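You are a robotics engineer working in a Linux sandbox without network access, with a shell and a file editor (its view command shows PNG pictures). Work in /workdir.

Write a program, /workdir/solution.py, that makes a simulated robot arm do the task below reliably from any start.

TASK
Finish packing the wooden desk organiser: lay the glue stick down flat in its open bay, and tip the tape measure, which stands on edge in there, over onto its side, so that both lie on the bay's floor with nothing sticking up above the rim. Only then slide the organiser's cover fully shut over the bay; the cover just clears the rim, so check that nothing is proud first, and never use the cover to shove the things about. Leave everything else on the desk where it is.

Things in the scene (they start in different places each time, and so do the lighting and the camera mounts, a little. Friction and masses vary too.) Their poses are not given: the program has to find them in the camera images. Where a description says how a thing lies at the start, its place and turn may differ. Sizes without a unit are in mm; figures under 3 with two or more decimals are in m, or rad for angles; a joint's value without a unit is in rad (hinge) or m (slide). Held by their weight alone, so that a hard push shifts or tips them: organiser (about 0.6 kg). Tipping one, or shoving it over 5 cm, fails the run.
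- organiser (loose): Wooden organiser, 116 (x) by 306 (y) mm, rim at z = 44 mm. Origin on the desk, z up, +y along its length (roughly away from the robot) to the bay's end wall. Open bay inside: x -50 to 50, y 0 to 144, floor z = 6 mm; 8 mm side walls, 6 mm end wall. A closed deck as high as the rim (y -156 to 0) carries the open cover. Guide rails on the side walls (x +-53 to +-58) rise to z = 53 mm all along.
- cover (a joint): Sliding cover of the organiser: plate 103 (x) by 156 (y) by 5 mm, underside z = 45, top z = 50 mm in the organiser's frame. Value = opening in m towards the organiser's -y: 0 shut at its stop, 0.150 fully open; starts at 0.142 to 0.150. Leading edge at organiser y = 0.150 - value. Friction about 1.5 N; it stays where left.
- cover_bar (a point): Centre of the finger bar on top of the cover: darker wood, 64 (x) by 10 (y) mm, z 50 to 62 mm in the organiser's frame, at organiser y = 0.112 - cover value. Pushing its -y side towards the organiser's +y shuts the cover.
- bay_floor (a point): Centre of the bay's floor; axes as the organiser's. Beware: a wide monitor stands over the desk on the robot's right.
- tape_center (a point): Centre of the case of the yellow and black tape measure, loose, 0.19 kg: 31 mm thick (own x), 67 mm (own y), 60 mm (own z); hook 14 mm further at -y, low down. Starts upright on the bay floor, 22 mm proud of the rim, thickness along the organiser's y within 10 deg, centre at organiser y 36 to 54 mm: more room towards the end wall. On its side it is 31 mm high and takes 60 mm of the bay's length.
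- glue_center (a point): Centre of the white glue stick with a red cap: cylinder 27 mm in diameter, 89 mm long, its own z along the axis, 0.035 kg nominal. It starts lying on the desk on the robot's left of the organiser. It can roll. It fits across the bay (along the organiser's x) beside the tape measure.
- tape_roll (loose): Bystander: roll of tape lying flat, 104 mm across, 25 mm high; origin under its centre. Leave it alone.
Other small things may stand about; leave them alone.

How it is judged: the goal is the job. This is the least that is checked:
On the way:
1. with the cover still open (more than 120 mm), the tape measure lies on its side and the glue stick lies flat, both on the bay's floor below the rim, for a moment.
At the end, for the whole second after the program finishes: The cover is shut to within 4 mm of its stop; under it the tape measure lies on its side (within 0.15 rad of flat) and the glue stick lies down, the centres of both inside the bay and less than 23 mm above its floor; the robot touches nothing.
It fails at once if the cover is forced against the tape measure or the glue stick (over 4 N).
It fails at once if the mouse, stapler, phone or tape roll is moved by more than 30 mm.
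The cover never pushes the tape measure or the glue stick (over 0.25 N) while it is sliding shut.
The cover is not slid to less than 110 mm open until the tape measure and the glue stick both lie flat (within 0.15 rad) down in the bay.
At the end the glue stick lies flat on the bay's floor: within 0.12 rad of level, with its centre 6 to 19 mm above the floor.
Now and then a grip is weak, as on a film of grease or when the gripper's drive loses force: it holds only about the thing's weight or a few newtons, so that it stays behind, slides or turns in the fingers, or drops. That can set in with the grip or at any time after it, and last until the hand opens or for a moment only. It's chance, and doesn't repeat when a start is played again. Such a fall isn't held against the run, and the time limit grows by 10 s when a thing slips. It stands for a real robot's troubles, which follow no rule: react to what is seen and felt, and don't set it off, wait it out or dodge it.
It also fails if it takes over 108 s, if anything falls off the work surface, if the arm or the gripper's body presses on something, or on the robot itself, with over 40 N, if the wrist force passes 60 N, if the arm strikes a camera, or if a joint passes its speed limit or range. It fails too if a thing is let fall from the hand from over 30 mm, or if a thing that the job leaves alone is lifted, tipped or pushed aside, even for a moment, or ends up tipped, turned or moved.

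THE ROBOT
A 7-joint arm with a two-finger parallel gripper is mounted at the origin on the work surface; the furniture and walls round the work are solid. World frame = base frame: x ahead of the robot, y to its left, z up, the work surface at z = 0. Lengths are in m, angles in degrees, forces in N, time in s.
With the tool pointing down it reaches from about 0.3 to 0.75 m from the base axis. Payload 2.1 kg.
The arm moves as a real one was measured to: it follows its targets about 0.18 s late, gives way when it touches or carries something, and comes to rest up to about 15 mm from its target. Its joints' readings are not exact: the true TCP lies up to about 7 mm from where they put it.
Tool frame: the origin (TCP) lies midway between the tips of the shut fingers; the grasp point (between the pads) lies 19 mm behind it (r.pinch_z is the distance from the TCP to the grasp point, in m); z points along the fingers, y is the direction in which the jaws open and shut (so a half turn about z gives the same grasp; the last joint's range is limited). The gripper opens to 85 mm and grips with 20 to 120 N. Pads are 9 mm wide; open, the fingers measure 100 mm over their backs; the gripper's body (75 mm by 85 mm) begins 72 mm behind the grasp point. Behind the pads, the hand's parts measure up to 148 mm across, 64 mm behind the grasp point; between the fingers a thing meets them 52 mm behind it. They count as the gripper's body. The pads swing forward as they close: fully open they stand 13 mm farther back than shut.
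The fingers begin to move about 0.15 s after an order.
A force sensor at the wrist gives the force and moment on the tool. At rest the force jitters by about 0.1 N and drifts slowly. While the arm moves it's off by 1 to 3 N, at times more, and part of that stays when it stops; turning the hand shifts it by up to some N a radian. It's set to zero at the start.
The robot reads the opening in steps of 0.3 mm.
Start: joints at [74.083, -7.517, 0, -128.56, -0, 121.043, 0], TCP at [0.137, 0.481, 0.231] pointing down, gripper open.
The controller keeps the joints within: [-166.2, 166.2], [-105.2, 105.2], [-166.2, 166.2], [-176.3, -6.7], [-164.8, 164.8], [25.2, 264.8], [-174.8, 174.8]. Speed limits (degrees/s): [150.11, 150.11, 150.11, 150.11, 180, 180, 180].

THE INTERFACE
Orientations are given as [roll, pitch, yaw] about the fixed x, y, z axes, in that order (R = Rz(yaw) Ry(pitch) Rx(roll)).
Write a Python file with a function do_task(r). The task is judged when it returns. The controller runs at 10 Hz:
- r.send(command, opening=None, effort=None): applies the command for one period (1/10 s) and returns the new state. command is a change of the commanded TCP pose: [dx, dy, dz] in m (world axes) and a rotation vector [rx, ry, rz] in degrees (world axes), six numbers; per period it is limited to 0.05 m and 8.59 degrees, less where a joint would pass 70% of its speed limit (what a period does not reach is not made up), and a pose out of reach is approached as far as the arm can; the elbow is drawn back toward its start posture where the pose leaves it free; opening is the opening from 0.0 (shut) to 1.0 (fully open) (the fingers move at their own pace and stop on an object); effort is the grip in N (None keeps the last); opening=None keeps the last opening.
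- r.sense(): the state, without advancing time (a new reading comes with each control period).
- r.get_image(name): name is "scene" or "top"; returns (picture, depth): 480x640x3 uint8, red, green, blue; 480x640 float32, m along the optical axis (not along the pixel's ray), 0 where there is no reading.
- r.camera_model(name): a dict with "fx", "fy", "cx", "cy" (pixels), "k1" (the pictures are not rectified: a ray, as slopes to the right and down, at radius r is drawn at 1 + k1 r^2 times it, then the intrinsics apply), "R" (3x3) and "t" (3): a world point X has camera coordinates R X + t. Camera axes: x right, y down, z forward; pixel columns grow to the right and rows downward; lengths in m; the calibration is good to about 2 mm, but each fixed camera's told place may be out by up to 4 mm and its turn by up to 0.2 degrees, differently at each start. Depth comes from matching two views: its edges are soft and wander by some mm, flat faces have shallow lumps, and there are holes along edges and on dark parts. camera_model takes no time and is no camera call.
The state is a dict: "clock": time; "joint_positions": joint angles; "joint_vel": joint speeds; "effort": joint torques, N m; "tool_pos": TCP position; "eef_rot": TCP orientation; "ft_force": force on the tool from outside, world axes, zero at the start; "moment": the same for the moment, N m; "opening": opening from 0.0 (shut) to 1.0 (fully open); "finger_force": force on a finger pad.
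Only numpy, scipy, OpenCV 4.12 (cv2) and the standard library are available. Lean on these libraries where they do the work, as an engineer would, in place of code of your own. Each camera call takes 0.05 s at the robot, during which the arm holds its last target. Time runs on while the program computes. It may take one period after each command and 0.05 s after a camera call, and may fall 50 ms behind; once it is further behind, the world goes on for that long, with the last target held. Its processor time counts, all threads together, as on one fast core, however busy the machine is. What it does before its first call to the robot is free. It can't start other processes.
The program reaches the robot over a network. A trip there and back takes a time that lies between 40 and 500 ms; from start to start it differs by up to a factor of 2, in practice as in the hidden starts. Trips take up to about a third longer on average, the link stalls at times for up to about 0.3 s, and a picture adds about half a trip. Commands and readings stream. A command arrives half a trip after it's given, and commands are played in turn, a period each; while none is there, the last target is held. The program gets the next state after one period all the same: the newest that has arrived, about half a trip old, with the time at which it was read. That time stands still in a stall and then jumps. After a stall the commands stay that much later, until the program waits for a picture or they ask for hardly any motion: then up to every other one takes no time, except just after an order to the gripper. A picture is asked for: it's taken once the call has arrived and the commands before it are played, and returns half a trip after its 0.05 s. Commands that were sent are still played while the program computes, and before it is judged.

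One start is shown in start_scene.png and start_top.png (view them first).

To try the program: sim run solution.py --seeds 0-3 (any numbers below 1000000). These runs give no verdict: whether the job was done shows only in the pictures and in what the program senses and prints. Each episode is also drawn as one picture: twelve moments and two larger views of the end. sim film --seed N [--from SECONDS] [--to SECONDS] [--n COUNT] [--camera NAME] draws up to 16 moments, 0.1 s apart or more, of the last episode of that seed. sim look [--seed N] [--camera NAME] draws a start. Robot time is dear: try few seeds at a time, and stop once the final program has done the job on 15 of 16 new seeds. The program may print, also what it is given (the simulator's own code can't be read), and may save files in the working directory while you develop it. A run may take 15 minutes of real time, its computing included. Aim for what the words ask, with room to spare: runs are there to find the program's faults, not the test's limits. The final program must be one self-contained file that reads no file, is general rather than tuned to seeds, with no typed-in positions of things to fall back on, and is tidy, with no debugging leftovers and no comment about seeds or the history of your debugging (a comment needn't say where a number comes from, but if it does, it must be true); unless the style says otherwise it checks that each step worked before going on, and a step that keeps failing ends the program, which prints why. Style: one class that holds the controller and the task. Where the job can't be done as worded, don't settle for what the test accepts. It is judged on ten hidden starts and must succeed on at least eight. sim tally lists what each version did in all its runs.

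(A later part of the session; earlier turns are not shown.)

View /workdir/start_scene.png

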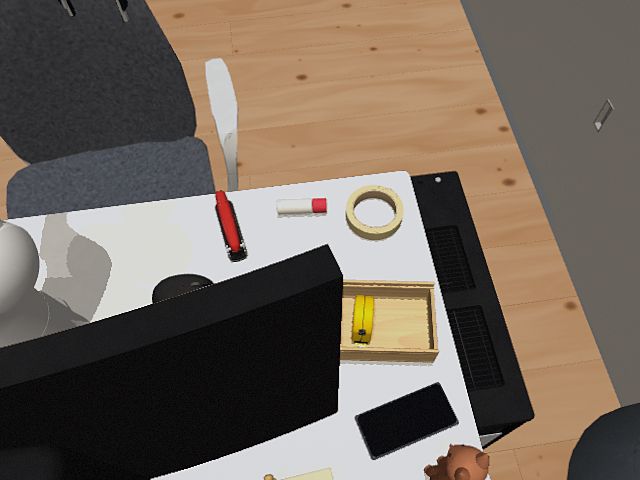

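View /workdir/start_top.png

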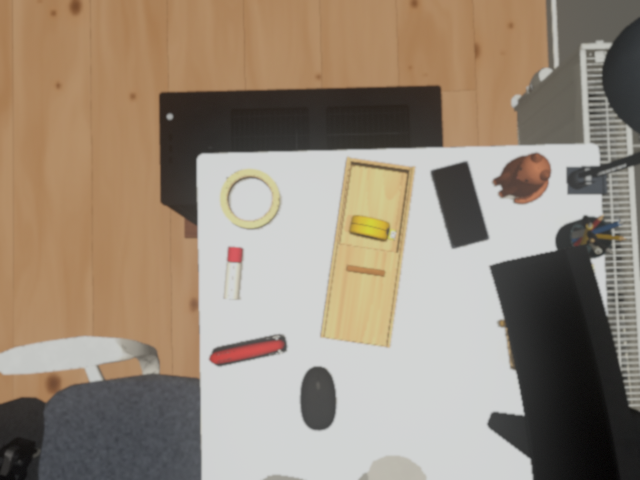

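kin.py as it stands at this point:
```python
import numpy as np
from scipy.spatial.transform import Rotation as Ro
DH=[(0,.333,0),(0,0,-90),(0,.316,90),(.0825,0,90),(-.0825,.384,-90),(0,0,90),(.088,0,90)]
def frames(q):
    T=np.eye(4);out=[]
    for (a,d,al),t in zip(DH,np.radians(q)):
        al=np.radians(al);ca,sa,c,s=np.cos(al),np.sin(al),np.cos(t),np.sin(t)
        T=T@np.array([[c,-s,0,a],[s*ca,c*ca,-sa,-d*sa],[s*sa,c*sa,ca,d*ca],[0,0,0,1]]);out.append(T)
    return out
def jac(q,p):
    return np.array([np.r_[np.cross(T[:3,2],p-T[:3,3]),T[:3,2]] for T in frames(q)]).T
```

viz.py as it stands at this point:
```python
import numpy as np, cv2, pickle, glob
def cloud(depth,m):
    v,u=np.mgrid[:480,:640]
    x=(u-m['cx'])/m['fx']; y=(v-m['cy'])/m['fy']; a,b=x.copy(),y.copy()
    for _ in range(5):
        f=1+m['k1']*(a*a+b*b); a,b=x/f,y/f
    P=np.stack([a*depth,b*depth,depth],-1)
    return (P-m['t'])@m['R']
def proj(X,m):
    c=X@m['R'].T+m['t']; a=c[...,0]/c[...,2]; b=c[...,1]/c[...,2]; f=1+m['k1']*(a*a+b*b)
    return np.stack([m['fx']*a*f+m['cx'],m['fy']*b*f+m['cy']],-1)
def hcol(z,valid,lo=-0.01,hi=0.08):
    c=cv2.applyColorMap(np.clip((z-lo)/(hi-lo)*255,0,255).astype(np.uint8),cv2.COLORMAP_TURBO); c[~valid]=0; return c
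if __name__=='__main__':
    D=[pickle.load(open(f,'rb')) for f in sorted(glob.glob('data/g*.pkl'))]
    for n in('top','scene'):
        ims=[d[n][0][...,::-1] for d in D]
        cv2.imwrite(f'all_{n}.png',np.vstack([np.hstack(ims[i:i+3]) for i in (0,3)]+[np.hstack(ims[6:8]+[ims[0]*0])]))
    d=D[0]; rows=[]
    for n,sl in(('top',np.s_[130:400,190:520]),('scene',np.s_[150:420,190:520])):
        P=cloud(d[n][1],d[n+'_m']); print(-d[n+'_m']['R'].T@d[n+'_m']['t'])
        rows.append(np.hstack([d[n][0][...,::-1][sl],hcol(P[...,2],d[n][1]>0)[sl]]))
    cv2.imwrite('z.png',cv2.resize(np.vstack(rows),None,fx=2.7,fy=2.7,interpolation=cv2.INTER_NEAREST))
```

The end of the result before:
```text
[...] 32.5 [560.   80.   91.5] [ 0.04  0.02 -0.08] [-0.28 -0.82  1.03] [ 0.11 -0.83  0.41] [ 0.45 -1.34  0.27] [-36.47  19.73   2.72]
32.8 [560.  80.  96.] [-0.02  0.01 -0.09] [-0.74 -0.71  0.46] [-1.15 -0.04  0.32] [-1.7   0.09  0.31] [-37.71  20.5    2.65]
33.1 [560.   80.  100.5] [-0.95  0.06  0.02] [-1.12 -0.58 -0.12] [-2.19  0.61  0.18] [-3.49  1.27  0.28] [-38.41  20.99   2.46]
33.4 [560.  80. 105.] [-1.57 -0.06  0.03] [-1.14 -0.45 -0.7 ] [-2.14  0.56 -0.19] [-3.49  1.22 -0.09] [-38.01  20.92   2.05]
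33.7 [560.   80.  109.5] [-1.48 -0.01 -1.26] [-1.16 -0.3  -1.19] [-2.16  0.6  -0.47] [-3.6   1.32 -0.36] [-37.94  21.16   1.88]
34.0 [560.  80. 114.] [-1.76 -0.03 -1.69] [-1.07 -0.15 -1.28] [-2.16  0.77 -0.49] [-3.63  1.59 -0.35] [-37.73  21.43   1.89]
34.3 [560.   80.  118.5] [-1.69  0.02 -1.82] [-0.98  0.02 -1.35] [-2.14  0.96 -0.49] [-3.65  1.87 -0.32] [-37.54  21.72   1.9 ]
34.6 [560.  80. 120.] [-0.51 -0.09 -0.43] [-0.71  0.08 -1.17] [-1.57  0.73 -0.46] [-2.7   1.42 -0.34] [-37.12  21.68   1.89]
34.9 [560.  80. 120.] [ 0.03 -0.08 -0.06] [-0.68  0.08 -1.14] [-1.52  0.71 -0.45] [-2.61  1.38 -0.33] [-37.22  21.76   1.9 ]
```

```bash
cd /workdir; python3 - <<'E'
from kin import *
from viz import *
np.set_printoptions(precision=2,suppress=True,linewidth=220)
log,shots,mt,ms=pickle.load(open('data/probe.pkl','rb'))
Kq=np.diag([40,30,50,25,35,25,10.])
for i in list(range(30,135,8))+list(range(190,262,4)):
    p,e,_=log[i]; s=log[i+2][2]
    q=s['joint_positions'];J=jac(q,s['tool_pos']); err=np.r_[p-s['tool_pos'],(Ro.from_euler('xyz',e,degrees=True)*Ro.from_euler('xyz',s['eef_rot'],degrees=True).inv()).as_rotvec()]
    T=frames(q)[-1];Jf=jac(q,T[:3,3]+.107*T[:3,2]); dq=np.linalg.pinv(J)@err
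    print('%.1f'%s['clock'],s['joint_vel'][::2],((Kq+Jf.T@np.diag([400,400,400,15,15,15])@Jf)@dq)[::2],s['effort'][::2])
D=[pickle.load(open(f,'rb')) for f in sorted(glob.glob('data/g*.pkl'))]
rows=[]
for n in('top','scene'):
  for what in (0,1):
    row=[]
    for d in D[::2]+[D[3]]:
        im,de=d[n];P=cloud(de,d[n+'_m']);hsv=cv2.cvtColor(im,cv2.COLOR_RGB2HSV)
        if what==0: m=(hsv[...,0]>20)&(hsv[...,0]<35)&(hsv[...,1]>170)&(P[...,2]>.05)&(P[...,2]<.08)&(de>0)&(P[...,1]>-.12)
        else: m=((hsv[...,0]>170)|(hsv[...,0]<4))&(hsv[...,1]>120)&(P[...,2]>.01)&(P[...,2]<.03)&(P[...,0]>.38)&(P[...,1]>0)
        v,u=np.median(np.argwhere(m),0).astype(int)
        if what: print(n,hsv[v,u],P[v,u])
        row.append(cv2.resize(im[v-45:v+45,u-45:u+45,::-1],None,fx=4,fy=4,interpolation=cv2.INTER_CUBIC))
    rows.append(np.hstack(row))
cv2.imwrite('z.png',np.vstack(rows))
E
```

View /workdir/z.png

```text
3.7 [-4.74  4.73  0.06  0.44] [0.02 0.13 0.75 0.41] [-0.65 -0.17  1.05  0.54]
5.0 [-0.77  0.56  0.04 29.8 ] [-0.55 -1.18  0.98  2.2 ] [-0.53  0.24  0.6   0.54]
5.8 [-0.05  0.16 -0.03 65.75] [-1.5  -2.76  1.94  4.32] [ 0.23 -1.04  0.92  0.49]
6.7 [-0.04 -0.04 -0.03 16.87] [-0.06 -0.47  0.61  1.42] [ 0.11 -0.44  0.79  0.5 ]
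7.4 [-3.07  2.97 -0.01  0.14] [ 0.27  0.05 -0.13  0.41] [-0.6   0.26  0.24  0.52]
8.7 [-2.2   2.21 -0.05  0.19] [ 0.35 -0.03 -0.55  0.4 ] [-0.62  0.49 -0.15  0.53]
10.1 [-0.01  0.03  0.06 -0.  ] [ 0.4  -0.06 -0.76  0.4 ] [-0.63  0.65 -0.3   0.54]
10.9 [-13.31  -4.9    0.02 -17.19] [-6.24 -6.01 -0.82 -1.11] [-0.9  -1.05 -0.13 -0.57]
11.7 [-5.59  0.    0.08 -5.96] [-1.06 -0.71 -0.15 -0.79] [ 0.27  0.1   0.47 -0.5 ]
12.5 [-2.23  2.28  0.04 -0.  ] [-0.06  0.11 -0.35 -0.59] [-0.81  0.31  0.11 -0.47]
13.8 [ -5.51   5.62  -1.74 -43.82] [ 1.33  2.4  -2.16 -3.91] [-0.96  0.41 -0.24 -0.51]
14.6 [ -5.4    5.41  -1.52 -61.11] [ 1.77  3.16 -2.56 -4.95] [-0.94  0.89 -0.27 -0.45]
15.4 [ 0.08 -0.   -0.06 -4.06] [ 0.03  0.15 -0.8  -0.88] [-0.69  0.98 -0.26 -0.52]
16.7 [ 0.01  0.06 -0.02 -0.01] [-0.09 -0.05 -0.68 -0.63] [-0.08  0.18 -0.09 -0.53]
22.1 [ 0.18 -0.2   0.04 -0.06] [ 0.18  0.29 -0.34 -0.44] [ 0.74 -0.28  0.4  -0.39]
22.7 [ 0.02 -0.14  0.01  0.06] [ 0.19  0.31 -0.33 -0.45] [ 0.71 -0.29  0.43 -0.42]
23.1 [1.52 0.01 0.05 0.06] [ 0.99  1.01 -0.26 -0.27] [ 0.78 -0.07  0.47 -0.16]
23.5 [1.28 0.07 0.03 0.05] [ 1.08  1.   -0.16 -0.02] [0.74 0.11 0.56 0.08]
23.9 [ 1.34 -0.03 -0.02 -0.01] [ 1.07  0.9  -0.05  0.22] [0.74 0.26 0.67 0.37]
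24.3 [1.16 0.06 0.09 0.3 ] [1.21 0.96 0.05 0.45] [0.57 0.23 0.71 0.51]
24.7 [ 1.43  0.   -0.04  1.46] [1.85 1.55 0.06 0.52] [0.84 0.56 0.68 0.53]
25.1 [0.11 0.02 0.03 0.24] [0.54 0.31 0.06 0.44] [0.61 0.21 0.67 0.55]
25.5 [ 0.02 -0.02  0.01 -0.06] [0.53 0.3  0.06 0.44] [0.77 0.15 0.72 0.53]
25.8 [-0.03  0.03 -0.03  0.02] [-0.28 -0.46  0.06  0.39] [ 0.62 -0.08  0.73  0.49]
26.3 [ 0.07 -1.13 -0.03  0.04] [-1.07 -1.12  0.06  0.2 ] [ 0.01 -0.36  0.72  0.3 ]
26.7 [ 0.03 -1.14 -0.03  0.02] [-1.35 -1.26  0.07 -0.04] [-0.37 -0.36  0.69  0.06]
27.1 [-0.07 -1.11 -0.02 -0.02] [-1.74 -1.51  0.07 -0.27] [-0.83 -0.39  0.65 -0.17]
27.5 [-1.03 -0.42  0.02  0.03] [-1.79 -1.45  0.01 -0.52] [-0.81 -0.41  0.59 -0.45]
27.9 [-1.16 -0.32 -0.01 -1.05] [-1.15 -0.77 -0.04 -0.65] [-0.83 -0.43  0.56 -0.54]
28.3 [0.02 0.05 0.02 0.02] [-0.64 -0.28 -0.04 -0.63] [-0.75 -0.29  0.57 -0.52]
28.7 [-0.03 -0.03 -0.05 -0.04] [-0.64 -0.28 -0.04 -0.63] [-0.78 -0.23  0.56 -0.54]
29.1 [ 0.03 -0.04 -0.01 -0.13] [-0.64 -0.28 -0.04 -0.63] [-0.84 -0.19  0.57 -0.53]
top [178 177 187] [0.46 0.2  0.03]
top [179 180 194] [0.45 0.23 0.02]
top [179 167 215] [0.47 0.1  0.01]
top [179 141 210] [0.48 0.23 0.03]
top [178 181 186] [0.4  0.2  0.03]
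scene [  0 138 185] [0.45 0.19 0.03]
scene [179 179 201] [0.45 0.21 0.03]
scene [178 172 216] [0.47 0.09 0.03]
scene [178 153 215] [0.48 0.22 0.03]
scene [177 186 174] [0.39 0.2  0.02]
```

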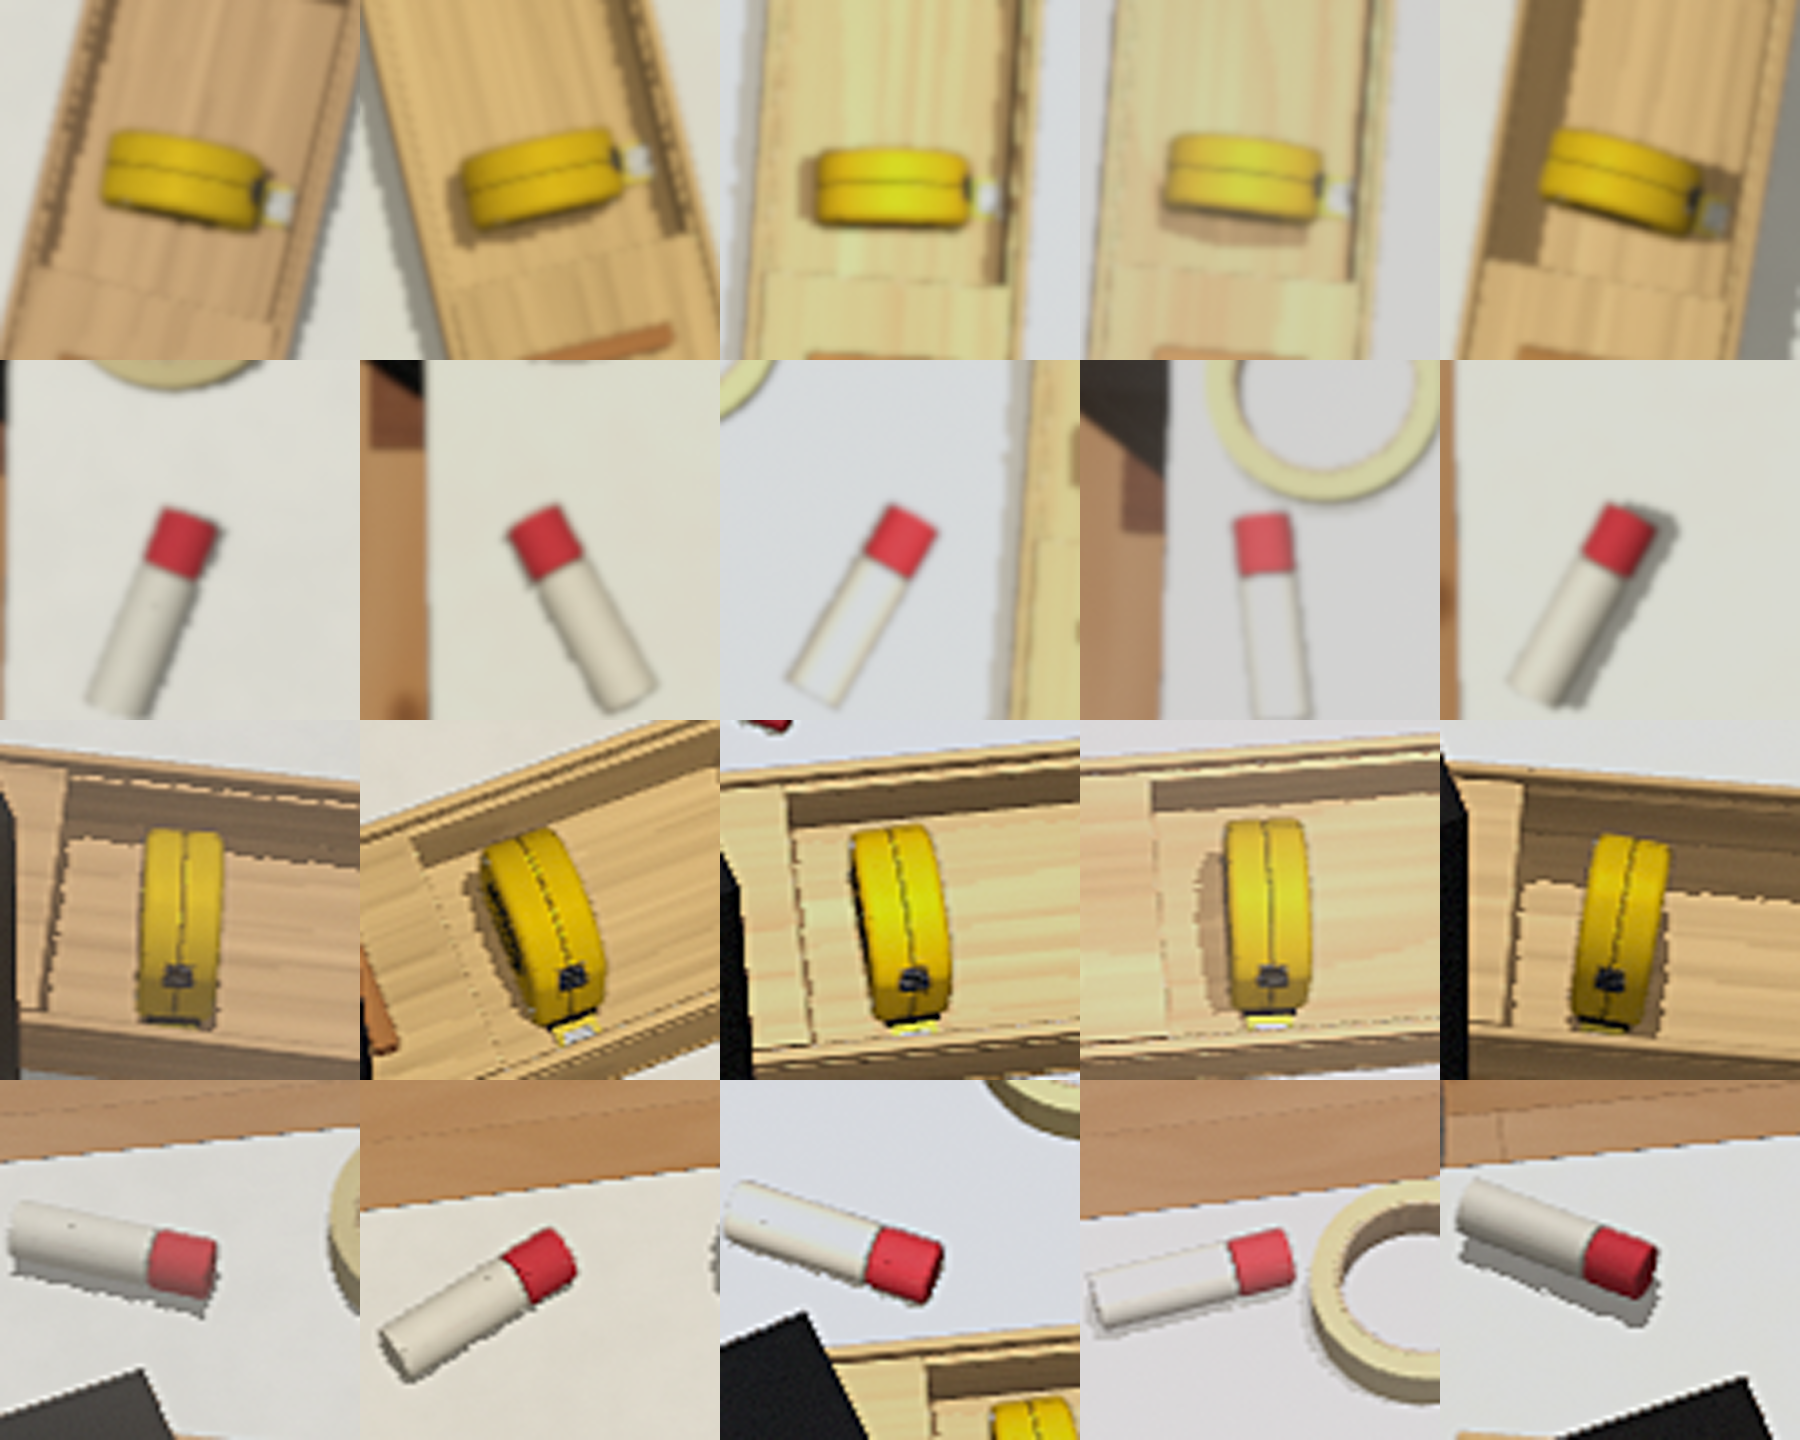

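```bash
cd /workdir; cat > solution.py <<'E'
"""Pack the desk organiser: tip the tape measure over, lay the glue stick in, shut the cover.

Units are m, N and degrees. "World" is the scene camera's frame, levelled on the desk; the top
camera and the arm are registered to it. "Local" is the organiser's frame.
"""
from collections import deque
from types import SimpleNamespace

import cv2
import numpy as np
from scipy import ndimage
from scipy.optimize import least_squares
from scipy.spatial.transform import Rotation

# Arm: modified DH rows (a, d, alpha), and an approximate model of its stiffness and dry friction.
DH = [(0, 0.333, 0), (0, 0, -90), (0, 0.316, 90), (0.0825, 0, 90),
      (-0.0825, 0.384, -90), (0, 0, 90), (0.088, 0, 90)]
FLANGE = 0.107
JOINT_STIFFNESS = np.diag([40, 30, 50, 25, 35, 25, 10])
FLANGE_STIFFNESS = np.diag([400, 400, 400, 15, 15, 15])
JOINT_FRICTION = np.array([0.55, 0.95, 0.3, 1.1, 0.4, 0.4, 0.45])
PERIOD = 0.1
LAG_PERIODS = 7             # a reading trails its command by no more than about this

# Hand
MAX_OPENING = 0.085
PAD_HALF_WIDTH = 0.0045
PUSH_OPENING = 0.010        # two fingertips a little apart push a thing squarely
GRIP_FORCE = 30
TRAVEL_Z = 0.10
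LOOKOUT = (0.35, 0.35, 0.18)    # with the hand here the arm hides nothing from the cameras

# Organiser (local) and its contents
HALF_WIDTH, BACK_Y, END_Y = 0.058, -0.156, 0.150
BAY_HALF_WIDTH, BAY_LENGTH = 0.050, 0.144
FLOOR_Z, RIM_Z, COVER_Z, RAIL_Z = 0.006, 0.044, 0.050, 0.053
BAR_SHUT_Y, BAR_HALF_THICKNESS, BAR_Z = 0.112, 0.005, 0.056
TAPE_THICKNESS, TAPE_HEIGHT = 0.031, 0.060
GLUE_RADIUS, GLUE_LENGTH, CAP_LENGTH = 0.0135, 0.089, 0.026
CAP_OFFSET = (GLUE_LENGTH - CAP_LENGTH) / 2
GLUE_ROOM = 0.070           # length of bay that the stick and the fingers round it need

ATTEMPTS = 4


class OrganiserPacker:
    """Perception, arm control and the steps of the task."""

    def __init__(self, r):
        self.r = r
        self.cameras = {name: self.make_camera(r.camera_model(name)) for name in ("top", "scene")}
        self.views = {}
        self.origin, self.heading = None, None      # organiser: place, and direction of its +y
        self.cover = self.tape = self.glue = None

        self.state = r.sense()
        self.arm_offset = np.zeros(3)               # TCP as the arm reads it, minus TCP in the world
        self.target = np.r_[self.state["tool_pos"], self.state["eef_rot"][2]]   # x, y, z, yaw
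        self.targets = deque([self.target] * LAG_PERIODS, maxlen=LAG_PERIODS)
        self.forces = deque([self.state["ft_force"]], maxlen=3)
        self.command = self.target[:3], self.hand_down(self.target[3])
        self.trim = np.zeros(6)
        self.friction_side = np.zeros(7)

    def say(self, text):
        print(f"[{self.state['clock']:5.1f} s] {text}")

    # ------------------------------------------------------------------ cameras

    @staticmethod
    def make_camera(model):
        """Camera with one world ray per pixel, scaled to unit depth."""
        matrix = np.array([[model["fx"], 0, model["cx"]], [0, model["fy"], model["cy"]], [0, 0, 1]])
        distortion = np.array([model["k1"], 0, 0, 0])
        rotation = np.asarray(model["R"])
        pixels = np.mgrid[:640, :480].T.astype(np.float32).reshape(-1, 1, 2)
        slopes = cv2.undistortPoints(pixels, matrix, distortion).reshape(480, 640, 2)
        rays = (np.dstack([slopes, np.ones((480, 640))]) @ rotation).astype(np.float32)
        return SimpleNamespace(matrix=matrix, distortion=distortion, rotation=rotation, rays=rays,
                               centre=-rotation.T @ np.asarray(model["t"]))

    @staticmethod
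    def project(camera, points):
        """Pixel rows, pixel columns and depths of world points."""
        seen = (np.reshape(points, (-1, 3)) - camera.centre) @ camera.rotation.T
        pixels = cv2.projectPoints(seen, np.zeros(3), np.zeros(3), camera.matrix, camera.distortion)[0]
        return pixels[:, 0, 1], pixels[:, 0, 0], seen[:, 2]

    def sample(self, view, image, points):
        """Values of an image where world points are drawn."""
        return ndimage.map_coordinates(image, self.project(view.camera, points)[:2], order=1, mode="nearest")

    def visible(self, view, points):
        """Which world points have nothing standing well in front of them."""
        nearest = cv2.erode(np.where(view.depth > 0, view.depth, np.float32(9)), np.ones((13, 13)))
        return self.sample(view, nearest, points) > self.project(view.camera, points)[2] - 0.12

    def photograph(self, name):
        rgb, depth = self.r.get_image(name)
        hue, saturation, value = cv2.split(cv2.cvtColor(rgb, cv2.COLOR_RGB2HSV))
        view = SimpleNamespace(camera=self.cameras[name], rgb=rgb.astype(np.float32), hue=hue,
                               saturation=saturation, value=value, depth=depth)
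        view.points = view.camera.centre.astype(np.float32) + view.camera.rays * depth[..., None]
        view.points[depth == 0] = np.nan
        self.views[name] = view
        return view

    @staticmethod
    def shift_camera(view, shift):
        view.camera.centre = view.camera.centre + shift
        view.points += np.float32(shift)

    @staticmethod
    def blobs(mask, min_area):
        """Connected parts of a mask, the largest first."""
        _, labels, stats, _ = cv2.connectedComponentsWithStats(mask.astype(np.uint8))
        areas = stats[1:, cv2.CC_STAT_AREA]
        return [labels == i + 1 for i in np.argsort(-areas) if areas[i] >= min_area]

    # ------------------------------------------------------------------ perception

    @staticmethod
    def organiser_axes(heading):
        """Rows: the organiser's x, y and z in the world."""
        c, s = np.cos(np.radians(heading)), np.sin(np.radians(heading))
        return np.array([[s, -c, 0], [c, s, 0], [0, 0, 1]])

    def world(self, local):
        return self.origin + np.asarray(local) @ self.organiser_axes(self.heading)

    def local(self, points):
        return (points - self.origin) @ self.organiser_axes(self.heading).T

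    def spot_organiser(self, view):
        """Rough pose of the organiser: the wooden thing of its size and height."""
        z = view.points[..., 2]
        wood = (view.hue > 8) & (view.hue < 36) & (view.saturation > 50) & (z > 0.028) & (z < 0.08)
        for blob in self.blobs(cv2.morphologyEx(wood.astype(np.uint8), cv2.MORPH_CLOSE, np.ones((3, 3))), 3000):
            centre, size, angle = cv2.minAreaRect(view.points[blob & wood][:, :2] * 1000)
            if abs(max(size) - 1000 * (END_Y - BACK_Y)) < 25 and abs(min(size) - 2000 * HALF_WIDTH) < 25:
                heading = (angle + (0 if size[0] > size[1] else 90) + 90) % 180 - 90
                return np.r_[np.array(centre) / 1000, 0], heading
        raise RuntimeError("the organiser was not found")

    def fit_organiser(self, view, origin, heading):
        """Refine the organiser's pose by laying its outline on the border of the wood colour."""
        axes = self.organiser_axes(heading)
        eye = (view.camera.centre - origin) @ axes.T
        outline = [(side * HALF_WIDTH, y, 0 if side * eye[0] > HALF_WIDTH else RAIL_Z)
                   for side in (-1, 1) for y in np.linspace(BACK_Y + 0.01, END_Y - 0.01, 50)]
        outline += [(x, y, RIM_Z) for y in (BACK_Y, END_Y) for x in np.linspace(-0.045, 0.045, 20)]
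        outline = np.array(outline)
        outline = outline[self.visible(view, origin + outline @ axes)]

        red, green, blue = cv2.split(view.rgb)
        warmth = (red - blue) / (red + green + blue + 60)
        floor = np.array([(x, y, RIM_Z) for x in (-0.04, 0, 0.04) for y in np.linspace(0.06, 0.14, 9)])
        level = np.median(self.sample(view, warmth, origin + floor @ axes))
        wood = ((warmth > 0.55 * level) & ~(view.points[..., 2] < -0.03)).astype(np.uint8)
        wood = cv2.morphologyEx(wood, cv2.MORPH_CLOSE, np.ones((3, 3)))
        distance = (cv2.distanceTransform(1 - wood, cv2.DIST_L2, 3)
                    - cv2.distanceTransform(wood, cv2.DIST_L2, 3) + wood - 0.5)

        def misfit(p):
            return self.sample(view, distance, np.r_[p[:2] / 1000, 0] + outline @ self.organiser_axes(p[2]))

        pose = np.r_[origin[:2] * 1000, heading]
        for scale in (4, 1):
            pose = least_squares(misfit, pose, loss="cauchy", f_scale=scale, xtol=1e-4, max_nfev=20).x
        if np.median(abs(misfit(pose))) > 1.5:
            raise RuntimeError("the organiser's outline does not fit the picture")
        return np.r_[pose[:2] / 1000, 0], pose[2]

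    def register_cameras(self):
        """Level both cameras on the desk and make them agree on where the organiser is."""
        top, scene = self.views["top"], self.views["scene"]
        origin, heading = self.spot_organiser(top)
        for view in (top, scene):
            points = view.points[(view.saturation < 50) & (view.value > 110)]
            desk = points[(abs(points[:, 2]) < 0.018) & (np.linalg.norm(points - origin, axis=1) < 0.25)]
            self.shift_camera(view, np.array([0, 0, -np.median(desk[:, 2])]))
        origin, heading = self.fit_organiser(top, origin, heading)
        self.origin, self.heading = self.fit_organiser(scene, origin, heading)
        bay = np.array([0, BAY_LENGTH / 2, 0])
        self.shift_camera(top, self.world(bay) - origin - bay @ self.organiser_axes(heading))

    def find_cover(self, view):
        """The cover's opening, from the place of its darker bar."""
        ys = np.arange(-0.050, 0.125, 0.0005)
        grid = self.world([(x, y, BAR_Z) for y in ys for x in np.linspace(-0.026, 0.026, 14)])
        red, green, _ = cv2.split(view.rgb)
        paleness, height = (np.median(self.sample(view, image, grid).reshape(len(ys), -1), axis=1)
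                            for image in (green / (red + 1), np.nan_to_num(view.points[..., 2])))
        contrast = -ndimage.gaussian_laplace(-paleness, BAR_HALF_THICKNESS / 0.0005 * 0.8)
        contrast[ndimage.uniform_filter1d(height, 20) < RIM_Z] = -np.inf
        return BAR_SHUT_Y - ys[np.argmax(contrast)]

    def find_tape(self, view):
        """The tape measure's upper part in the local frame: place, turn, extent and whether it is flat."""
        yellow = (view.hue > 20) & (view.hue < 36) & (view.saturation > 150) & (view.points[..., 2] > 0.018)
        x, y, _ = self.local(view.points[yellow]).T
        yellow[yellow] = (abs(x) < BAY_HALF_WIDTH - 0.003) & (y > -0.01) & (y < BAY_LENGTH)
        parts = self.blobs(yellow, 25)
        if not parts:
            raise RuntimeError("the tape measure was not found in the bay")
        hull = cv2.convexHull(cv2.findNonZero(np.any(parts, axis=0).astype(np.uint8)))
        case = cv2.fillConvexPoly(np.zeros(yellow.shape, np.uint8), hull, 1) > 0
        points = self.local(view.points[case & (view.depth > 0)])
        top = np.percentile(points[:, 2], 80)
        upper = points[points[:, 2] > top - 0.015]
        centre, size, angle = cv2.minAreaRect(np.float32(upper[:, :2] * 1000))
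        centre = np.array(centre) / 1000
        face = points[np.linalg.norm(points[:, :2] - centre, axis=1) < 0.022]
        slope = np.linalg.lstsq(np.c_[face[:, :2], np.ones(len(face))], face[:, 2], rcond=None)[0][:2]
        return SimpleNamespace(centre=centre, top=top, slope=slope,
                               turn=(angle + (0 if size[0] > size[1] else 90) + 90) % 180 - 90,
                               near=np.percentile(upper[:, 1], 1), far=np.percentile(upper[:, 1], 99),
                               upright=top > FLOOR_Z + TAPE_HEIGHT - 0.010 and min(size) < 45,
                               flat=top < RIM_Z - 0.002 and np.hypot(*slope) < 0.15)

    def find_caps(self, view):
        """Centres of all red things of the size of the glue stick's cap."""
        red = ((view.hue > 168) | (view.hue < 4)) & (view.saturation > 90) & (view.value > 45)
        caps = []
        for blob in self.blobs(red & ~(view.points[..., 2] < -0.02), 70):
            depths = view.depth[blob & (view.depth > 0)]
            if len(depths) < 30:
                continue
            depth = np.median(depths)
            size = np.array(cv2.minAreaRect(cv2.findNonZero(blob.astype(np.uint8)))[1])
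            size *= depth / view.camera.matrix[0, 0]
            if size.min() > 0.015 and size.max() < 0.045:
                caps.append(view.camera.centre + view.camera.rays[blob].mean(0) * (depth + 0.75 * GLUE_RADIUS))
        return caps

    def find_glue(self, view):
        """The glue stick: a red cap with a white body behind it. Its axis points to the cap."""
        white = (view.saturation < 55) & (view.value > 75) & (view.points[..., 2] > 0.013)
        cores = view.points[white] + view.camera.rays[white] * 0.75 * GLUE_RADIUS
        axes = Rotation.from_euler("yz", np.mgrid[-75:76:15, 0:360:10].reshape(2, -1).T, degrees=True).apply([1, 0, 0])
        best, support = None, 120
        for cap in self.find_caps(view):
            near = cap - cores[np.linalg.norm(cores - cap, axis=1) < GLUE_LENGTH]
            along = near @ axes.T
            across = np.sqrt(np.maximum((near ** 2).sum(1)[:, None] - along ** 2, 0))
            inside = (along > CAP_LENGTH / 2) & (along < GLUE_LENGTH - CAP_LENGTH / 2) & (across < 0.019)
            body = near[inside[:, np.argmax(inside.sum(0))]]
            if len(body) > support:
                axis = body.mean(0) / np.linalg.norm(body.mean(0))
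                best, support = SimpleNamespace(cap=cap, axis=axis, centre=cap - CAP_OFFSET * axis), len(body)
        return best

    def glue_is_packed(self):
        if self.glue is None:
            return False
        x, y, _ = self.local(self.glue.centre)
        highest_end = self.glue.centre[2] + CAP_OFFSET * abs(self.glue.axis[2])
        return abs(x) < BAY_HALF_WIDTH and 0 < y < BAY_LENGTH and highest_end < FLOOR_Z + GLUE_RADIUS + 0.009

    def nothing_is_proud(self):
        """No patch of the open bay stands above the rim, in either camera."""
        for view in self.views.values():
            raised = cv2.medianBlur(np.nan_to_num(view.points[..., 2]), 5) > RIM_Z + 0.001
            x, y, z = self.local(view.points[raised]).T
            inside = ((abs(x) < BAY_HALF_WIDTH - 0.008) & (z < 0.12)
                      & (y > END_Y - self.cover + 0.008) & (y < BAY_LENGTH - 0.008))
            if inside.sum() > 15:
                return False
        return True

    def clear_height(self, start, end):
        """Height at which the fingertips, and a stick in them, pass over all between two places."""
        points = self.views["top"].points[::2, ::2]
        z = cv2.medianBlur(np.nan_to_num(points[..., 2]), 3)
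        raised = (z > 0.04) & (z < 0.3)
        way = np.linspace(start[:2], end[:2], 10)
        beneath = (np.linalg.norm(points[raised][:, None, :2] - way, axis=2) < 0.06).any(1)
        return z[raised][beneath].max(initial=RAIL_Z) + 0.018

    def survey(self):
        """Get the arm out of the way and find everything afresh."""
        if self.origin is not None:
            self.rise()
            self.move(LOOKOUT, yaw=0)
            self.wait(0.2)
        top, scene = self.photograph("top"), self.photograph("scene")
        if self.origin is None:
            self.register_cameras()
        else:
            self.origin, self.heading = self.fit_organiser(top, self.origin, self.heading)
        self.cover = self.find_cover(top)
        return top, scene

    def survey_contents(self):
        top, scene = self.survey()
        self.tape = self.find_tape(top)
        self.glue = self.find_glue(top) or self.find_glue(scene)

    # ------------------------------------------------------------------ arm control

    @staticmethod
    def hand_down(yaw):
        return Rotation.from_euler("xyz", [180, 0, yaw], degrees=True)

    @property
    def tip(self):
        return self.state["tool_pos"] - self.arm_offset

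    @property
    def goal(self):
        return self.target[:3] - self.arm_offset

    @property
    def width(self):
        return self.state["opening"] * MAX_OPENING

    def jacobians(self):
        """Jacobians of the TCP and of the flange at the joints' latest reading."""
        rotation, place, axes, places = np.eye(3), np.zeros(3), [], []
        for (a, d, alpha), angle in zip(DH, self.state["joint_positions"]):
            place = place + a * rotation[:, 0]
            rotation = rotation @ Rotation.from_euler("XZ", [alpha, angle], degrees=True).as_matrix()
            place = place + d * rotation[:, 2]
            axes.append(rotation[:, 2])
            places.append(place)
        return [np.c_[np.cross(axes, point - np.array(places)), axes].T
                for point in (self.state["tool_pos"], place + FLANGE * rotation[:, 2])]

    def path_error(self):
        """Twist from the hand to the nearest of its recent targets, so that mere lag does not count."""
        recent = np.array(self.targets)
        path = np.linspace(recent[:-1], recent[1:], 8).reshape(-1, 4)
        gaps = path[:, :3] - self.state["tool_pos"]
        actual = Rotation.from_euler("xyz", self.state["eef_rot"], degrees=True)
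        yaw = np.clip(self.state["eef_rot"][2], recent[:, 3].min(), recent[:, 3].max())
        return np.r_[gaps[np.argmin((gaps ** 2).sum(1))], (self.hand_down(yaw) * actual.inv()).as_rotvec()]

    def step(self, target, width=None):
        """One period towards a target: friction is fed forward, and what error is left is trimmed out."""
        trim = self.trim
        spread = np.ptp(np.array(self.targets), axis=0)
        if np.linalg.norm(spread[:3]) < 0.04 and spread[3] < 10:
            error_limit = np.repeat([0.005, 0.02], 3)
            trim = trim + 0.13 * np.clip(self.path_error(), -error_limit, error_limit)
            trim = np.clip(trim, -2.5 * error_limit, 2.5 * error_limit)
        change = target - self.target
        twist = np.r_[change[:3], 0, 0, np.radians(change[3])] + trim - self.trim
        tcp, flange = self.jacobians()
        self.friction_side = np.clip(self.friction_side + np.linalg.pinv(tcp) @ twist / 0.002, -1, 1)
        stiffness = JOINT_STIFFNESS + flange.T @ FLANGE_STIFFNESS @ flange
        lead = trim + tcp @ np.linalg.solve(stiffness, JOINT_FRICTION * self.friction_side)

        place, rotation = target[:3] + lead[:3], Rotation.from_rotvec(lead[3:]) * self.hand_down(target[3])
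        command = np.r_[place - self.command[0], (rotation * self.command[1].inv()).as_rotvec(degrees=True)]
        self.state = self.r.send(command, None if width is None else width / MAX_OPENING,
                                 None if width is None else GRIP_FORCE)
        self.command, self.target, self.trim = (place, rotation), target, trim
        self.targets.append(target)
        self.forces.append(self.state["ft_force"])

    def wait(self, seconds, width=None):
        for i in range(round(seconds / PERIOD)):
            self.step(self.target, width if i == 0 else None)

    def settle(self, tolerance=0.002, timeout=2.0):
        """Hold the target until the hand rests on it."""
        for _ in range(round(timeout / PERIOD)):
            before = self.tip
            self.step(self.target)
            if np.linalg.norm(self.tip - self.goal) < tolerance and np.linalg.norm(self.tip - before) < 0.0007:
                return

    def move(self, place, yaw=None, speed=0.25, width=None, stop=None):
        """Smooth straight move at a mean speed. Returns whether stop() cut it short."""
        start = self.target
        change = np.r_[place + self.arm_offset, start[3] if yaw is None else yaw] - start
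        distance = np.linalg.norm(change[:3])
        seconds = max(distance / speed, np.sqrt(6 * distance), abs(change[3]) / 50, 0.3)
        for i, u in enumerate(np.linspace(0, 1, int(np.ceil(seconds / PERIOD)) + 1)[1:]):
            self.step(start + change * u * u * (3 - 2 * u), width if i == 0 else None)
            if stop and stop():
                return True
        return False

    def creep(self, place, speed, stop):
        """Straight move at a steady speed. If stop() comes true, stay where the hand is and return True."""
        end = np.r_[place + self.arm_offset, self.target[3]]
        count = int(np.ceil(np.linalg.norm(end - self.target) / speed / PERIOD))
        for target in [*np.linspace(self.target, end, count + 1)[1:], *[end] * 4]:
            self.step(target)
            if stop():
                self.step(np.r_[self.state["tool_pos"], end[3]])
                return True
        return False

    def resistance(self, direction, limit):
        """A test for a force against a direction of motion, counted from the present reading."""
        baseline = np.mean(self.forces, axis=0)
        return lambda: (baseline - self.state["ft_force"]) @ direction > limit

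    def lower(self, z, speed=0.04, limit=4.0):
        """Go straight down to a height. Returns whether something was in the way."""
        return self.creep(np.r_[self.goal[:2], z], speed, self.resistance([0, 0, -1], limit))

    def rise(self, z=TRAVEL_Z):
        if self.goal[2] < z:
            self.move(np.r_[self.goal[:2], z])

    # ------------------------------------------------------------------ calibration

    def sight_fingers(self):
        """Find the arm's horizontal offset by showing the open fingers to the scene camera."""
        self.move(self.world([-0.10, 0.09, TRAVEL_Z + 0.01]), yaw=90, speed=0.3, width=0.05)
        for _ in range(ATTEMPTS):
            self.settle(tolerance=0.006)
            view = self.photograph("scene")
            self.wait(0.1)
            hand = Rotation.from_euler("xyz", self.state["eef_rot"], degrees=True).as_matrix()
            points = (view.points[view.points[..., 2] > self.tip[2]] - self.tip) @ hand
            points = points[(abs(points[:, 0]) < 0.035) & (abs(points[:, 1]) < 0.06)
                            & (points[:, 2] < -0.018) & (points[:, 2] > -0.040)]
            fingers = [points[side * points[:, 1] > 0] for side in (-1, 1)]
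            if min(map(len, fingers)) > 15:
                middle = np.mean([np.median(finger, axis=0) for finger in fingers], axis=0)
                self.arm_offset[:2] -= (hand @ [middle[0] + PAD_HALF_WIDTH, middle[1], 0])[:2]
                return
        raise RuntimeError("the fingers were not seen")

    def touch_cover(self):
        """Find the arm's vertical offset by touching the cover between its bar and its leading edge."""
        spot = self.world([0, END_Y - self.cover - 0.015, COVER_Z])
        self.move(np.r_[spot[:2], TRAVEL_Z - 0.01], yaw=self.heading, width=PUSH_OPENING)
        for _ in range(ATTEMPTS):
            self.move(spot + [0, 0, 0.018])
            self.settle(tolerance=0.003)
            if self.lower(COVER_Z - 0.016, speed=0.015, limit=2.5) and abs(self.tip[2] - COVER_Z) < 0.012:
                self.arm_offset[2] += self.tip[2] - COVER_Z
                self.move(spot + [0, 0, 0.005])
                self.say(f"arm offset {np.round(self.arm_offset * 1000, 1)} mm")
                return
        raise RuntimeError("the cover was not felt at its height")

    # ------------------------------------------------------------------ tape measure

    def approach(self, local, yaw, over_z=TRAVEL_Z - 0.015):
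        """Bring the fingertips down to a local point for a push. Returns whether they got there."""
        place = self.world(local)
        self.rise(over_z)
        self.move(np.r_[place[:2], over_z], yaw=yaw, width=PUSH_OPENING)
        self.settle(tolerance=0.003)
        return not self.lower(place[2])

    def tip_tape(self, over_z):
        """Push high on the face and upwards, as that point goes when the case rolls over its far edge."""
        turn = np.radians(self.tape.turn)
        forward, up = np.array([-np.sin(turn), np.cos(turn), 0]), np.array([0, 0, 1])
        contact = np.r_[self.tape.centre, COVER_Z + 0.004] - (TAPE_THICKNESS / 2 + PAD_HALF_WIDTH) * forward
        if self.approach(contact - 0.008 * forward, self.heading + self.tape.turn, over_z):
            self.settle()
            blocked = self.resistance(forward @ self.organiser_axes(self.heading), 6)
            self.move(self.world(contact - 0.002 * forward))
            self.creep(self.world(contact + 0.034 * forward + 0.014 * up), 0.025, blocked)

    def shift_tape(self):
        """Slide the lying tape measure towards the end wall, to make room for the glue stick."""
        start = max(self.tape.near - 0.018, (END_Y - self.cover + self.tape.near) / 2)
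        x, z = self.tape.centre[0], FLOOR_Z + TAPE_THICKNESS / 2
        if self.approach([x, start, z], self.heading):
            end = BAY_LENGTH - TAPE_HEIGHT - PAD_HALF_WIDTH - 0.004
            self.creep(self.world([x, end, z]), 0.03, self.resistance(self.organiser_axes(self.heading)[1], 4))
            self.move(self.world([x, self.local(self.tip)[1] - 0.008, z]))

    def lay_tape(self):
        """Get the tape measure onto its side, with room for the glue stick beside it."""
        for attempt in range(ATTEMPTS + 1):
            tape = self.tape
            self.say(f"tape measure: top {tape.top * 1000:.0f} mm, y {tape.near * 1000:.0f} to {tape.far * 1000:.0f} mm")
            if tape.flat and tape.near - (END_Y - self.cover) > GLUE_ROOM - 0.003 * attempt:
                return
            if attempt == ATTEMPTS:
                break
            if tape.flat:
                self.shift_tape()
            elif tape.upright:
                self.tip_tape(over_z=COVER_Z + 0.005 if attempt == 0 else TRAVEL_Z)
            self.rise()
            self.tape = self.find_tape(self.photograph("scene"))
        raise RuntimeError("the tape measure would not lie flat with room beside it")

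    # ------------------------------------------------------------------ glue stick

    def holding(self):
        return abs(self.width - 2 * GLUE_RADIUS) < 0.005

    def grasp_glue(self):
        """Grip the stick across its middle. Returns whether it is between the fingers."""
        centre, axis = self.glue.centre, self.glue.axis
        yaw = (np.degrees(np.arctan2(axis[1], axis[0])) + 90) % 180 - 90
        height = GLUE_RADIUS if centre[2] < GLUE_RADIUS + 0.006 else centre[2]
        self.rise()
        self.move(np.r_[centre[:2], TRAVEL_Z], yaw=yaw, width=0.048)
        self.move(np.r_[centre[:2], height + 0.03])
        self.settle()
        if self.lower(height - 0.012) and self.tip[2] > height:
            return False
        self.wait(0.9, width=0)
        return self.holding()

    def place_glue(self):
        """Carry the stick over the bay, see how it sits in the fingers, and set it down across the bay."""
        def dropped():
            return not self.holding()

        slot = (END_Y - self.cover + self.tape.near) / 2
        z = self.clear_height(self.goal, self.world([0, slot, 0]))
        cap_ahead = self.hand_down(self.target[3]).apply([1, 0, 0]) @ self.glue.axis > 0
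        yaw = self.heading + (-90 if cap_ahead else 90)     # the cap faces the scene camera
        ys = np.arange(slot, BAY_LENGTH, 0.005)
        in_sight = self.visible(self.views["scene"], self.world([(CAP_OFFSET, y - 0.015, z) for y in ys]))
        if (self.move(np.r_[self.goal[:2], z], stop=dropped)
                or self.move(self.world([0, ys[np.argmax(in_sight)], z]), yaw=yaw, stop=dropped)):
            return
        self.settle(tolerance=0.003)
        view = self.photograph("scene")
        self.wait(0.1)
        caps = [self.local(cap) - self.local(self.tip) for cap in self.find_caps(view)]
        caps = [cap for cap in caps if np.linalg.norm(cap) < GLUE_LENGTH * 0.7]
        if dropped() or not caps:
            return
        cap = caps[0]
        self.say(f"cap in hand {np.round(cap * 1000, 1)} mm, width {self.width * 1000:.1f}")
        self.move(self.world([CAP_OFFSET - cap[0], slot, z]))
        self.move(np.r_[self.goal[:2], RAIL_Z + 0.008])
        self.settle(tolerance=0.001)
        felt = self.resistance([0, 0, -1], 3)
        self.creep(np.r_[self.goal[:2], FLOOR_Z - 0.002], 0.025, lambda: felt() or dropped())
        self.say(f"glue stick set down at {np.round(self.local(self.tip) * 1000, 1)} mm")
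        self.wait(0.6, width=2 * GLUE_RADIUS + 0.008)

    def lay_glue(self):
        for _ in range(ATTEMPTS):
            if self.glue is None:
                raise RuntimeError("the glue stick was not found")
            if self.grasp_glue():
                self.place_glue()
            self.survey_contents()
            if self.glue_is_packed():
                return
            self.say("the glue stick is not in place")
        raise RuntimeError("the glue stick could not be laid flat in the bay")

    # ------------------------------------------------------------------ cover

    def push_cover(self):
        """Push the bar to its stop: briskly at first, then gently until the stop is felt."""
        forward = self.organiser_axes(self.heading)[1]
        shut = BAR_SHUT_Y - BAR_HALF_THICKNESS - PAD_HALF_WIDTH
        z = COVER_Z + 0.005
        if not self.approach([0, shut - self.cover - 0.012, z], self.heading):
            return
        self.settle()
        jammed = self.resistance(forward, 4.5)
        if self.cover > 0.015 and self.creep(self.world([0, shut - 0.012, z]), 0.04, jammed):
            return
        self.creep(self.world([0, shut + 0.004, z]), 0.012, self.resistance(forward, 2.5))
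        self.move(self.world([0, self.local(self.tip)[1] - 0.008, z]))

    def shut_cover(self):
        if not (self.tape.flat and self.glue_is_packed() and self.nothing_is_proud()):
            raise RuntimeError("something stands proud of the rim, so the cover stays open")
        for _ in range(ATTEMPTS):
            self.push_cover()
            self.survey()
            self.say(f"cover {self.cover * 1000:.1f} mm open")
            if self.cover < 0.002:
                return
        raise RuntimeError("the cover would not shut")

    # ------------------------------------------------------------------ task

    def run(self):
        try:
            self.survey_contents()
            self.sight_fingers()
            self.touch_cover()
            self.lay_tape()
            self.lay_glue()
            self.shut_cover()
            self.say("done")
        except RuntimeError as reason:
            self.say(f"giving up: {reason}")
            self.rise()


def do_task(r):
    OrganiserPacker(r).run()
E
cat > off.py <<'E'
import solution as S, pickle, glob, numpy as np, time
np.set_printoptions(precision=1,suppress=True,linewidth=200)
class R:
    def __init__(s,d): s.d=d
    def camera_model(s,n): return s.d[n+'_m']
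    def sense(s): return s.d['s']
    def get_image(s,n): return s.d[n]
def tp(t): return 'c%s top %.1f turn %.1f y %.1f..%.1f sl %.2f up %d fl %d'%(t.centre*1e3,t.top*1e3,t.turn,t.near*1e3,t.far*1e3,np.hypot(*t.slope),t.upright,t.flat)
def gl(g): return None if g is None else 'cap%s ctr%s yaw %.1f tilt %.1f'%(g.cap*1e3,g.centre*1e3,np.degrees(np.arctan2(g.axis[1],g.axis[0])),np.degrees(np.arcsin(g.axis[2])))
if __name__=='__main__':
  for f in sorted(glob.glob('data/g*.pkl')):
    d=pickle.load(open(f,'rb')); t=time.process_time(); p=S.OrganiserPacker(R(d)); t1=time.process_time(); c0={n:c.centre.copy() for n,c in p.cameras.items()}
    p.survey_contents(); t2=time.process_time()
    print('org',p.origin*1e3,'%.2f'%p.heading,'top fit',(p.fit_organiser(p.views['top'],p.origin,p.heading)[1]-p.heading).round(2),'cover %.1f'%(p.cover*1e3),[(p.cameras[n].centre-c0[n])*1e3 for n in c0],'t %.2f %.2f'%(t1-t,t2-t1),p.nothing_is_proud())
    for n in c0: print('   ',n,tp(p.find_tape(p.views[n])),gl(p.find_glue(p.views[n])))
E
python3 off.py
```

```text
org [458.4  30.2   0. ] -13.89 top fit -0.1 cover 147.5 [array([-5.2,  0.9, -0.3]), array([ 0. ,  0. , -3.3])] t 0.19 0.30 False
    top c[-0.3 50.9] top 64.2 turn 3.9 y 35.1..65.9 sl 0.11 up 1 fl 0 cap[455.7 198.5  13.4] ctr[426.7 210.8  12.7] yaw -23.0 tilt 1.4
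    scene c[ 1.2 52.9] top 65.1 turn 2.9 y 37.9..67.2 sl 0.14 up 1 fl 0 cap[455.4 198.7  13.8] ctr[426.3 210.8  14.3] yaw -22.6 tilt -0.9
org [458.2  47.7   0. ] 2.67 top fit -0.27 cover 142.0 [array([ 0.2,  2.3, -1.1]), array([0. , 0. , 0.6])] t 0.34 0.14 False
    top c[-6.2 43.7] top 63.6 turn -8.5 y 28.4..58.9 sl 0.24 up 1 fl 0 cap[511.  189.2  12.8] ctr[479.5 189.1  11.9] yaw 0.2 tilt 1.6
    scene c[-3.6 44.4] top 64.1 turn -5.7 y 29.8..58.6 sl 0.13 up 1 fl 0 cap[512.1 189.4  12.8] ctr[480.6 190.1  13.1] yaw -1.3 tilt -0.5
org [456.8  -6.5   0. ] 12.79 top fit 0.08 cover 143.5 [array([ 3.8, -5.9,  0.3]), array([ 0. ,  0. , -1.1])] t 0.21 0.13 False
    top c[-3.5 41.8] top 63.3 turn -2.0 y 27.7..56.3 sl 0.46 up 1 fl 0 cap[450.3 220.3  11.6] ctr[422.4 205.7  11.5] yaw 27.6 tilt 0.1
    scene c[-1.3 45.7] top 63.1 turn -0.6 y 29.0..60.6 sl 0.32 up 1 fl 0 cap[452.4 220.2  13.4] ctr[423.9 206.9  14. ] yaw 25.0 tilt -1.2
org [460.5  20.4   0. ] -11.53 top fit -0.19 cover 142.5 [array([-5.4,  3.7, -0.8]), array([0. , 0. , 1.5])] t 0.18 0.12 False
    top c[-1.9 49. ] top 63.1 turn 0.7 y 34.9..63.1 sl 0.09 up 1 fl 0 cap[391.  206.6  13.1] ctr[363.9 222.6  12.4] yaw -30.6 tilt 1.2
    scene c[-0.  50.3] top 65.0 turn -6.4 y 36.1..65.4 sl 0.14 up 1 fl 0 cap[391.1 205.7  13.5] ctr[364.6 222.8  13.9] yaw -32.8 tilt -0.7
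org [465.2  -9.3   0. ] -4.72 top fit -0.38 cover 147.5 [array([ 1.5, -0.9,  7.8]), array([ 0. ,  0. , -1.1])] t 0.15 0.11 False
    top c[ 0.6 42.2] top 64.4 turn 2.1 y 28.3..56.2 sl 0.57 up 1 fl 0 cap[475.5  99.4  13.2] ctr[448.8 116.1  12.4] yaw -31.9 tilt 1.5
    scene c[ 2.2 42.8] top 64.2 turn 4.4 y 27.1..56.5 sl 0.10 up 1 fl 0 cap[475.   99.9  12.4] ctr[448.3 116.5  13.2] yaw -31.9 tilt -1.5
org [461.  -50.1   0. ] 12.43 top fit -0.3 cover 146.0 [array([ 1.5, -1.2,  1.9]), array([ 0. ,  0. , -0.6])] t 0.13 0.12 False
    top c[-2.1 48.5] top 63.1 turn -0.9 y 34.3..63.0 sl 0.19 up 1 fl 0 cap[505.4 208.5  15.8] ctr[474.  209.9  13.9] yaw -2.4 tilt 3.5
    scene c[-0. 49.] top 63.8 turn -4.7 y 32.4..64.4 sl 0.08 up 1 fl 0 cap[504.1 208.8  13.6] ctr[472.7 211.6  13.7] yaw -5.0 tilt -0.0
org [459.1 -44.6   0. ] -3.50 top fit -0.01 cover 143.5 [array([ 0.9,  2.7, -0.9]), array([ 0. ,  0. , -0.5])] t 0.16 0.13 False
    top c[-0.1 47.9] top 64.3 turn -2.5 y 33.0..61.5 sl 0.08 up 1 fl 0 cap[482.2 229.3  13.1] ctr[451.1 224.7  12.4] yaw 8.4 tilt 1.4
    scene c[ 2.7 46.8] top 64.5 turn -1.4 y 32.1..60.8 sl 0.25 up 1 fl 0 cap[482.5 229.3  13.4] ctr[451.1 226.3  13.3] yaw 5.6 tilt 0.3
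org [466.5  55.    0. ] -11.16 top fit 0.15 cover 144.5 [array([-3.7, -0.3,  2.2]), array([0. , 0. , 0.7])] t 0.17 0.12 False
    top c[-1.1 44. ] top 65.0 turn 1.5 y 29.2..57.5 sl 0.18 up 1 fl 0 cap[447.2 234.3  14. ] ctr[418.3 221.7  12.9] yaw 23.6 tilt 2.0
    scene c[ 1.2 44.1] top 64.6 turn -2.1 y 29.7..57.6 sl 0.42 up 1 fl 0 cap[449.4 234.8  14.7] ctr[420.2 223.1  14.2] yaw 21.6 tilt 0.8
```

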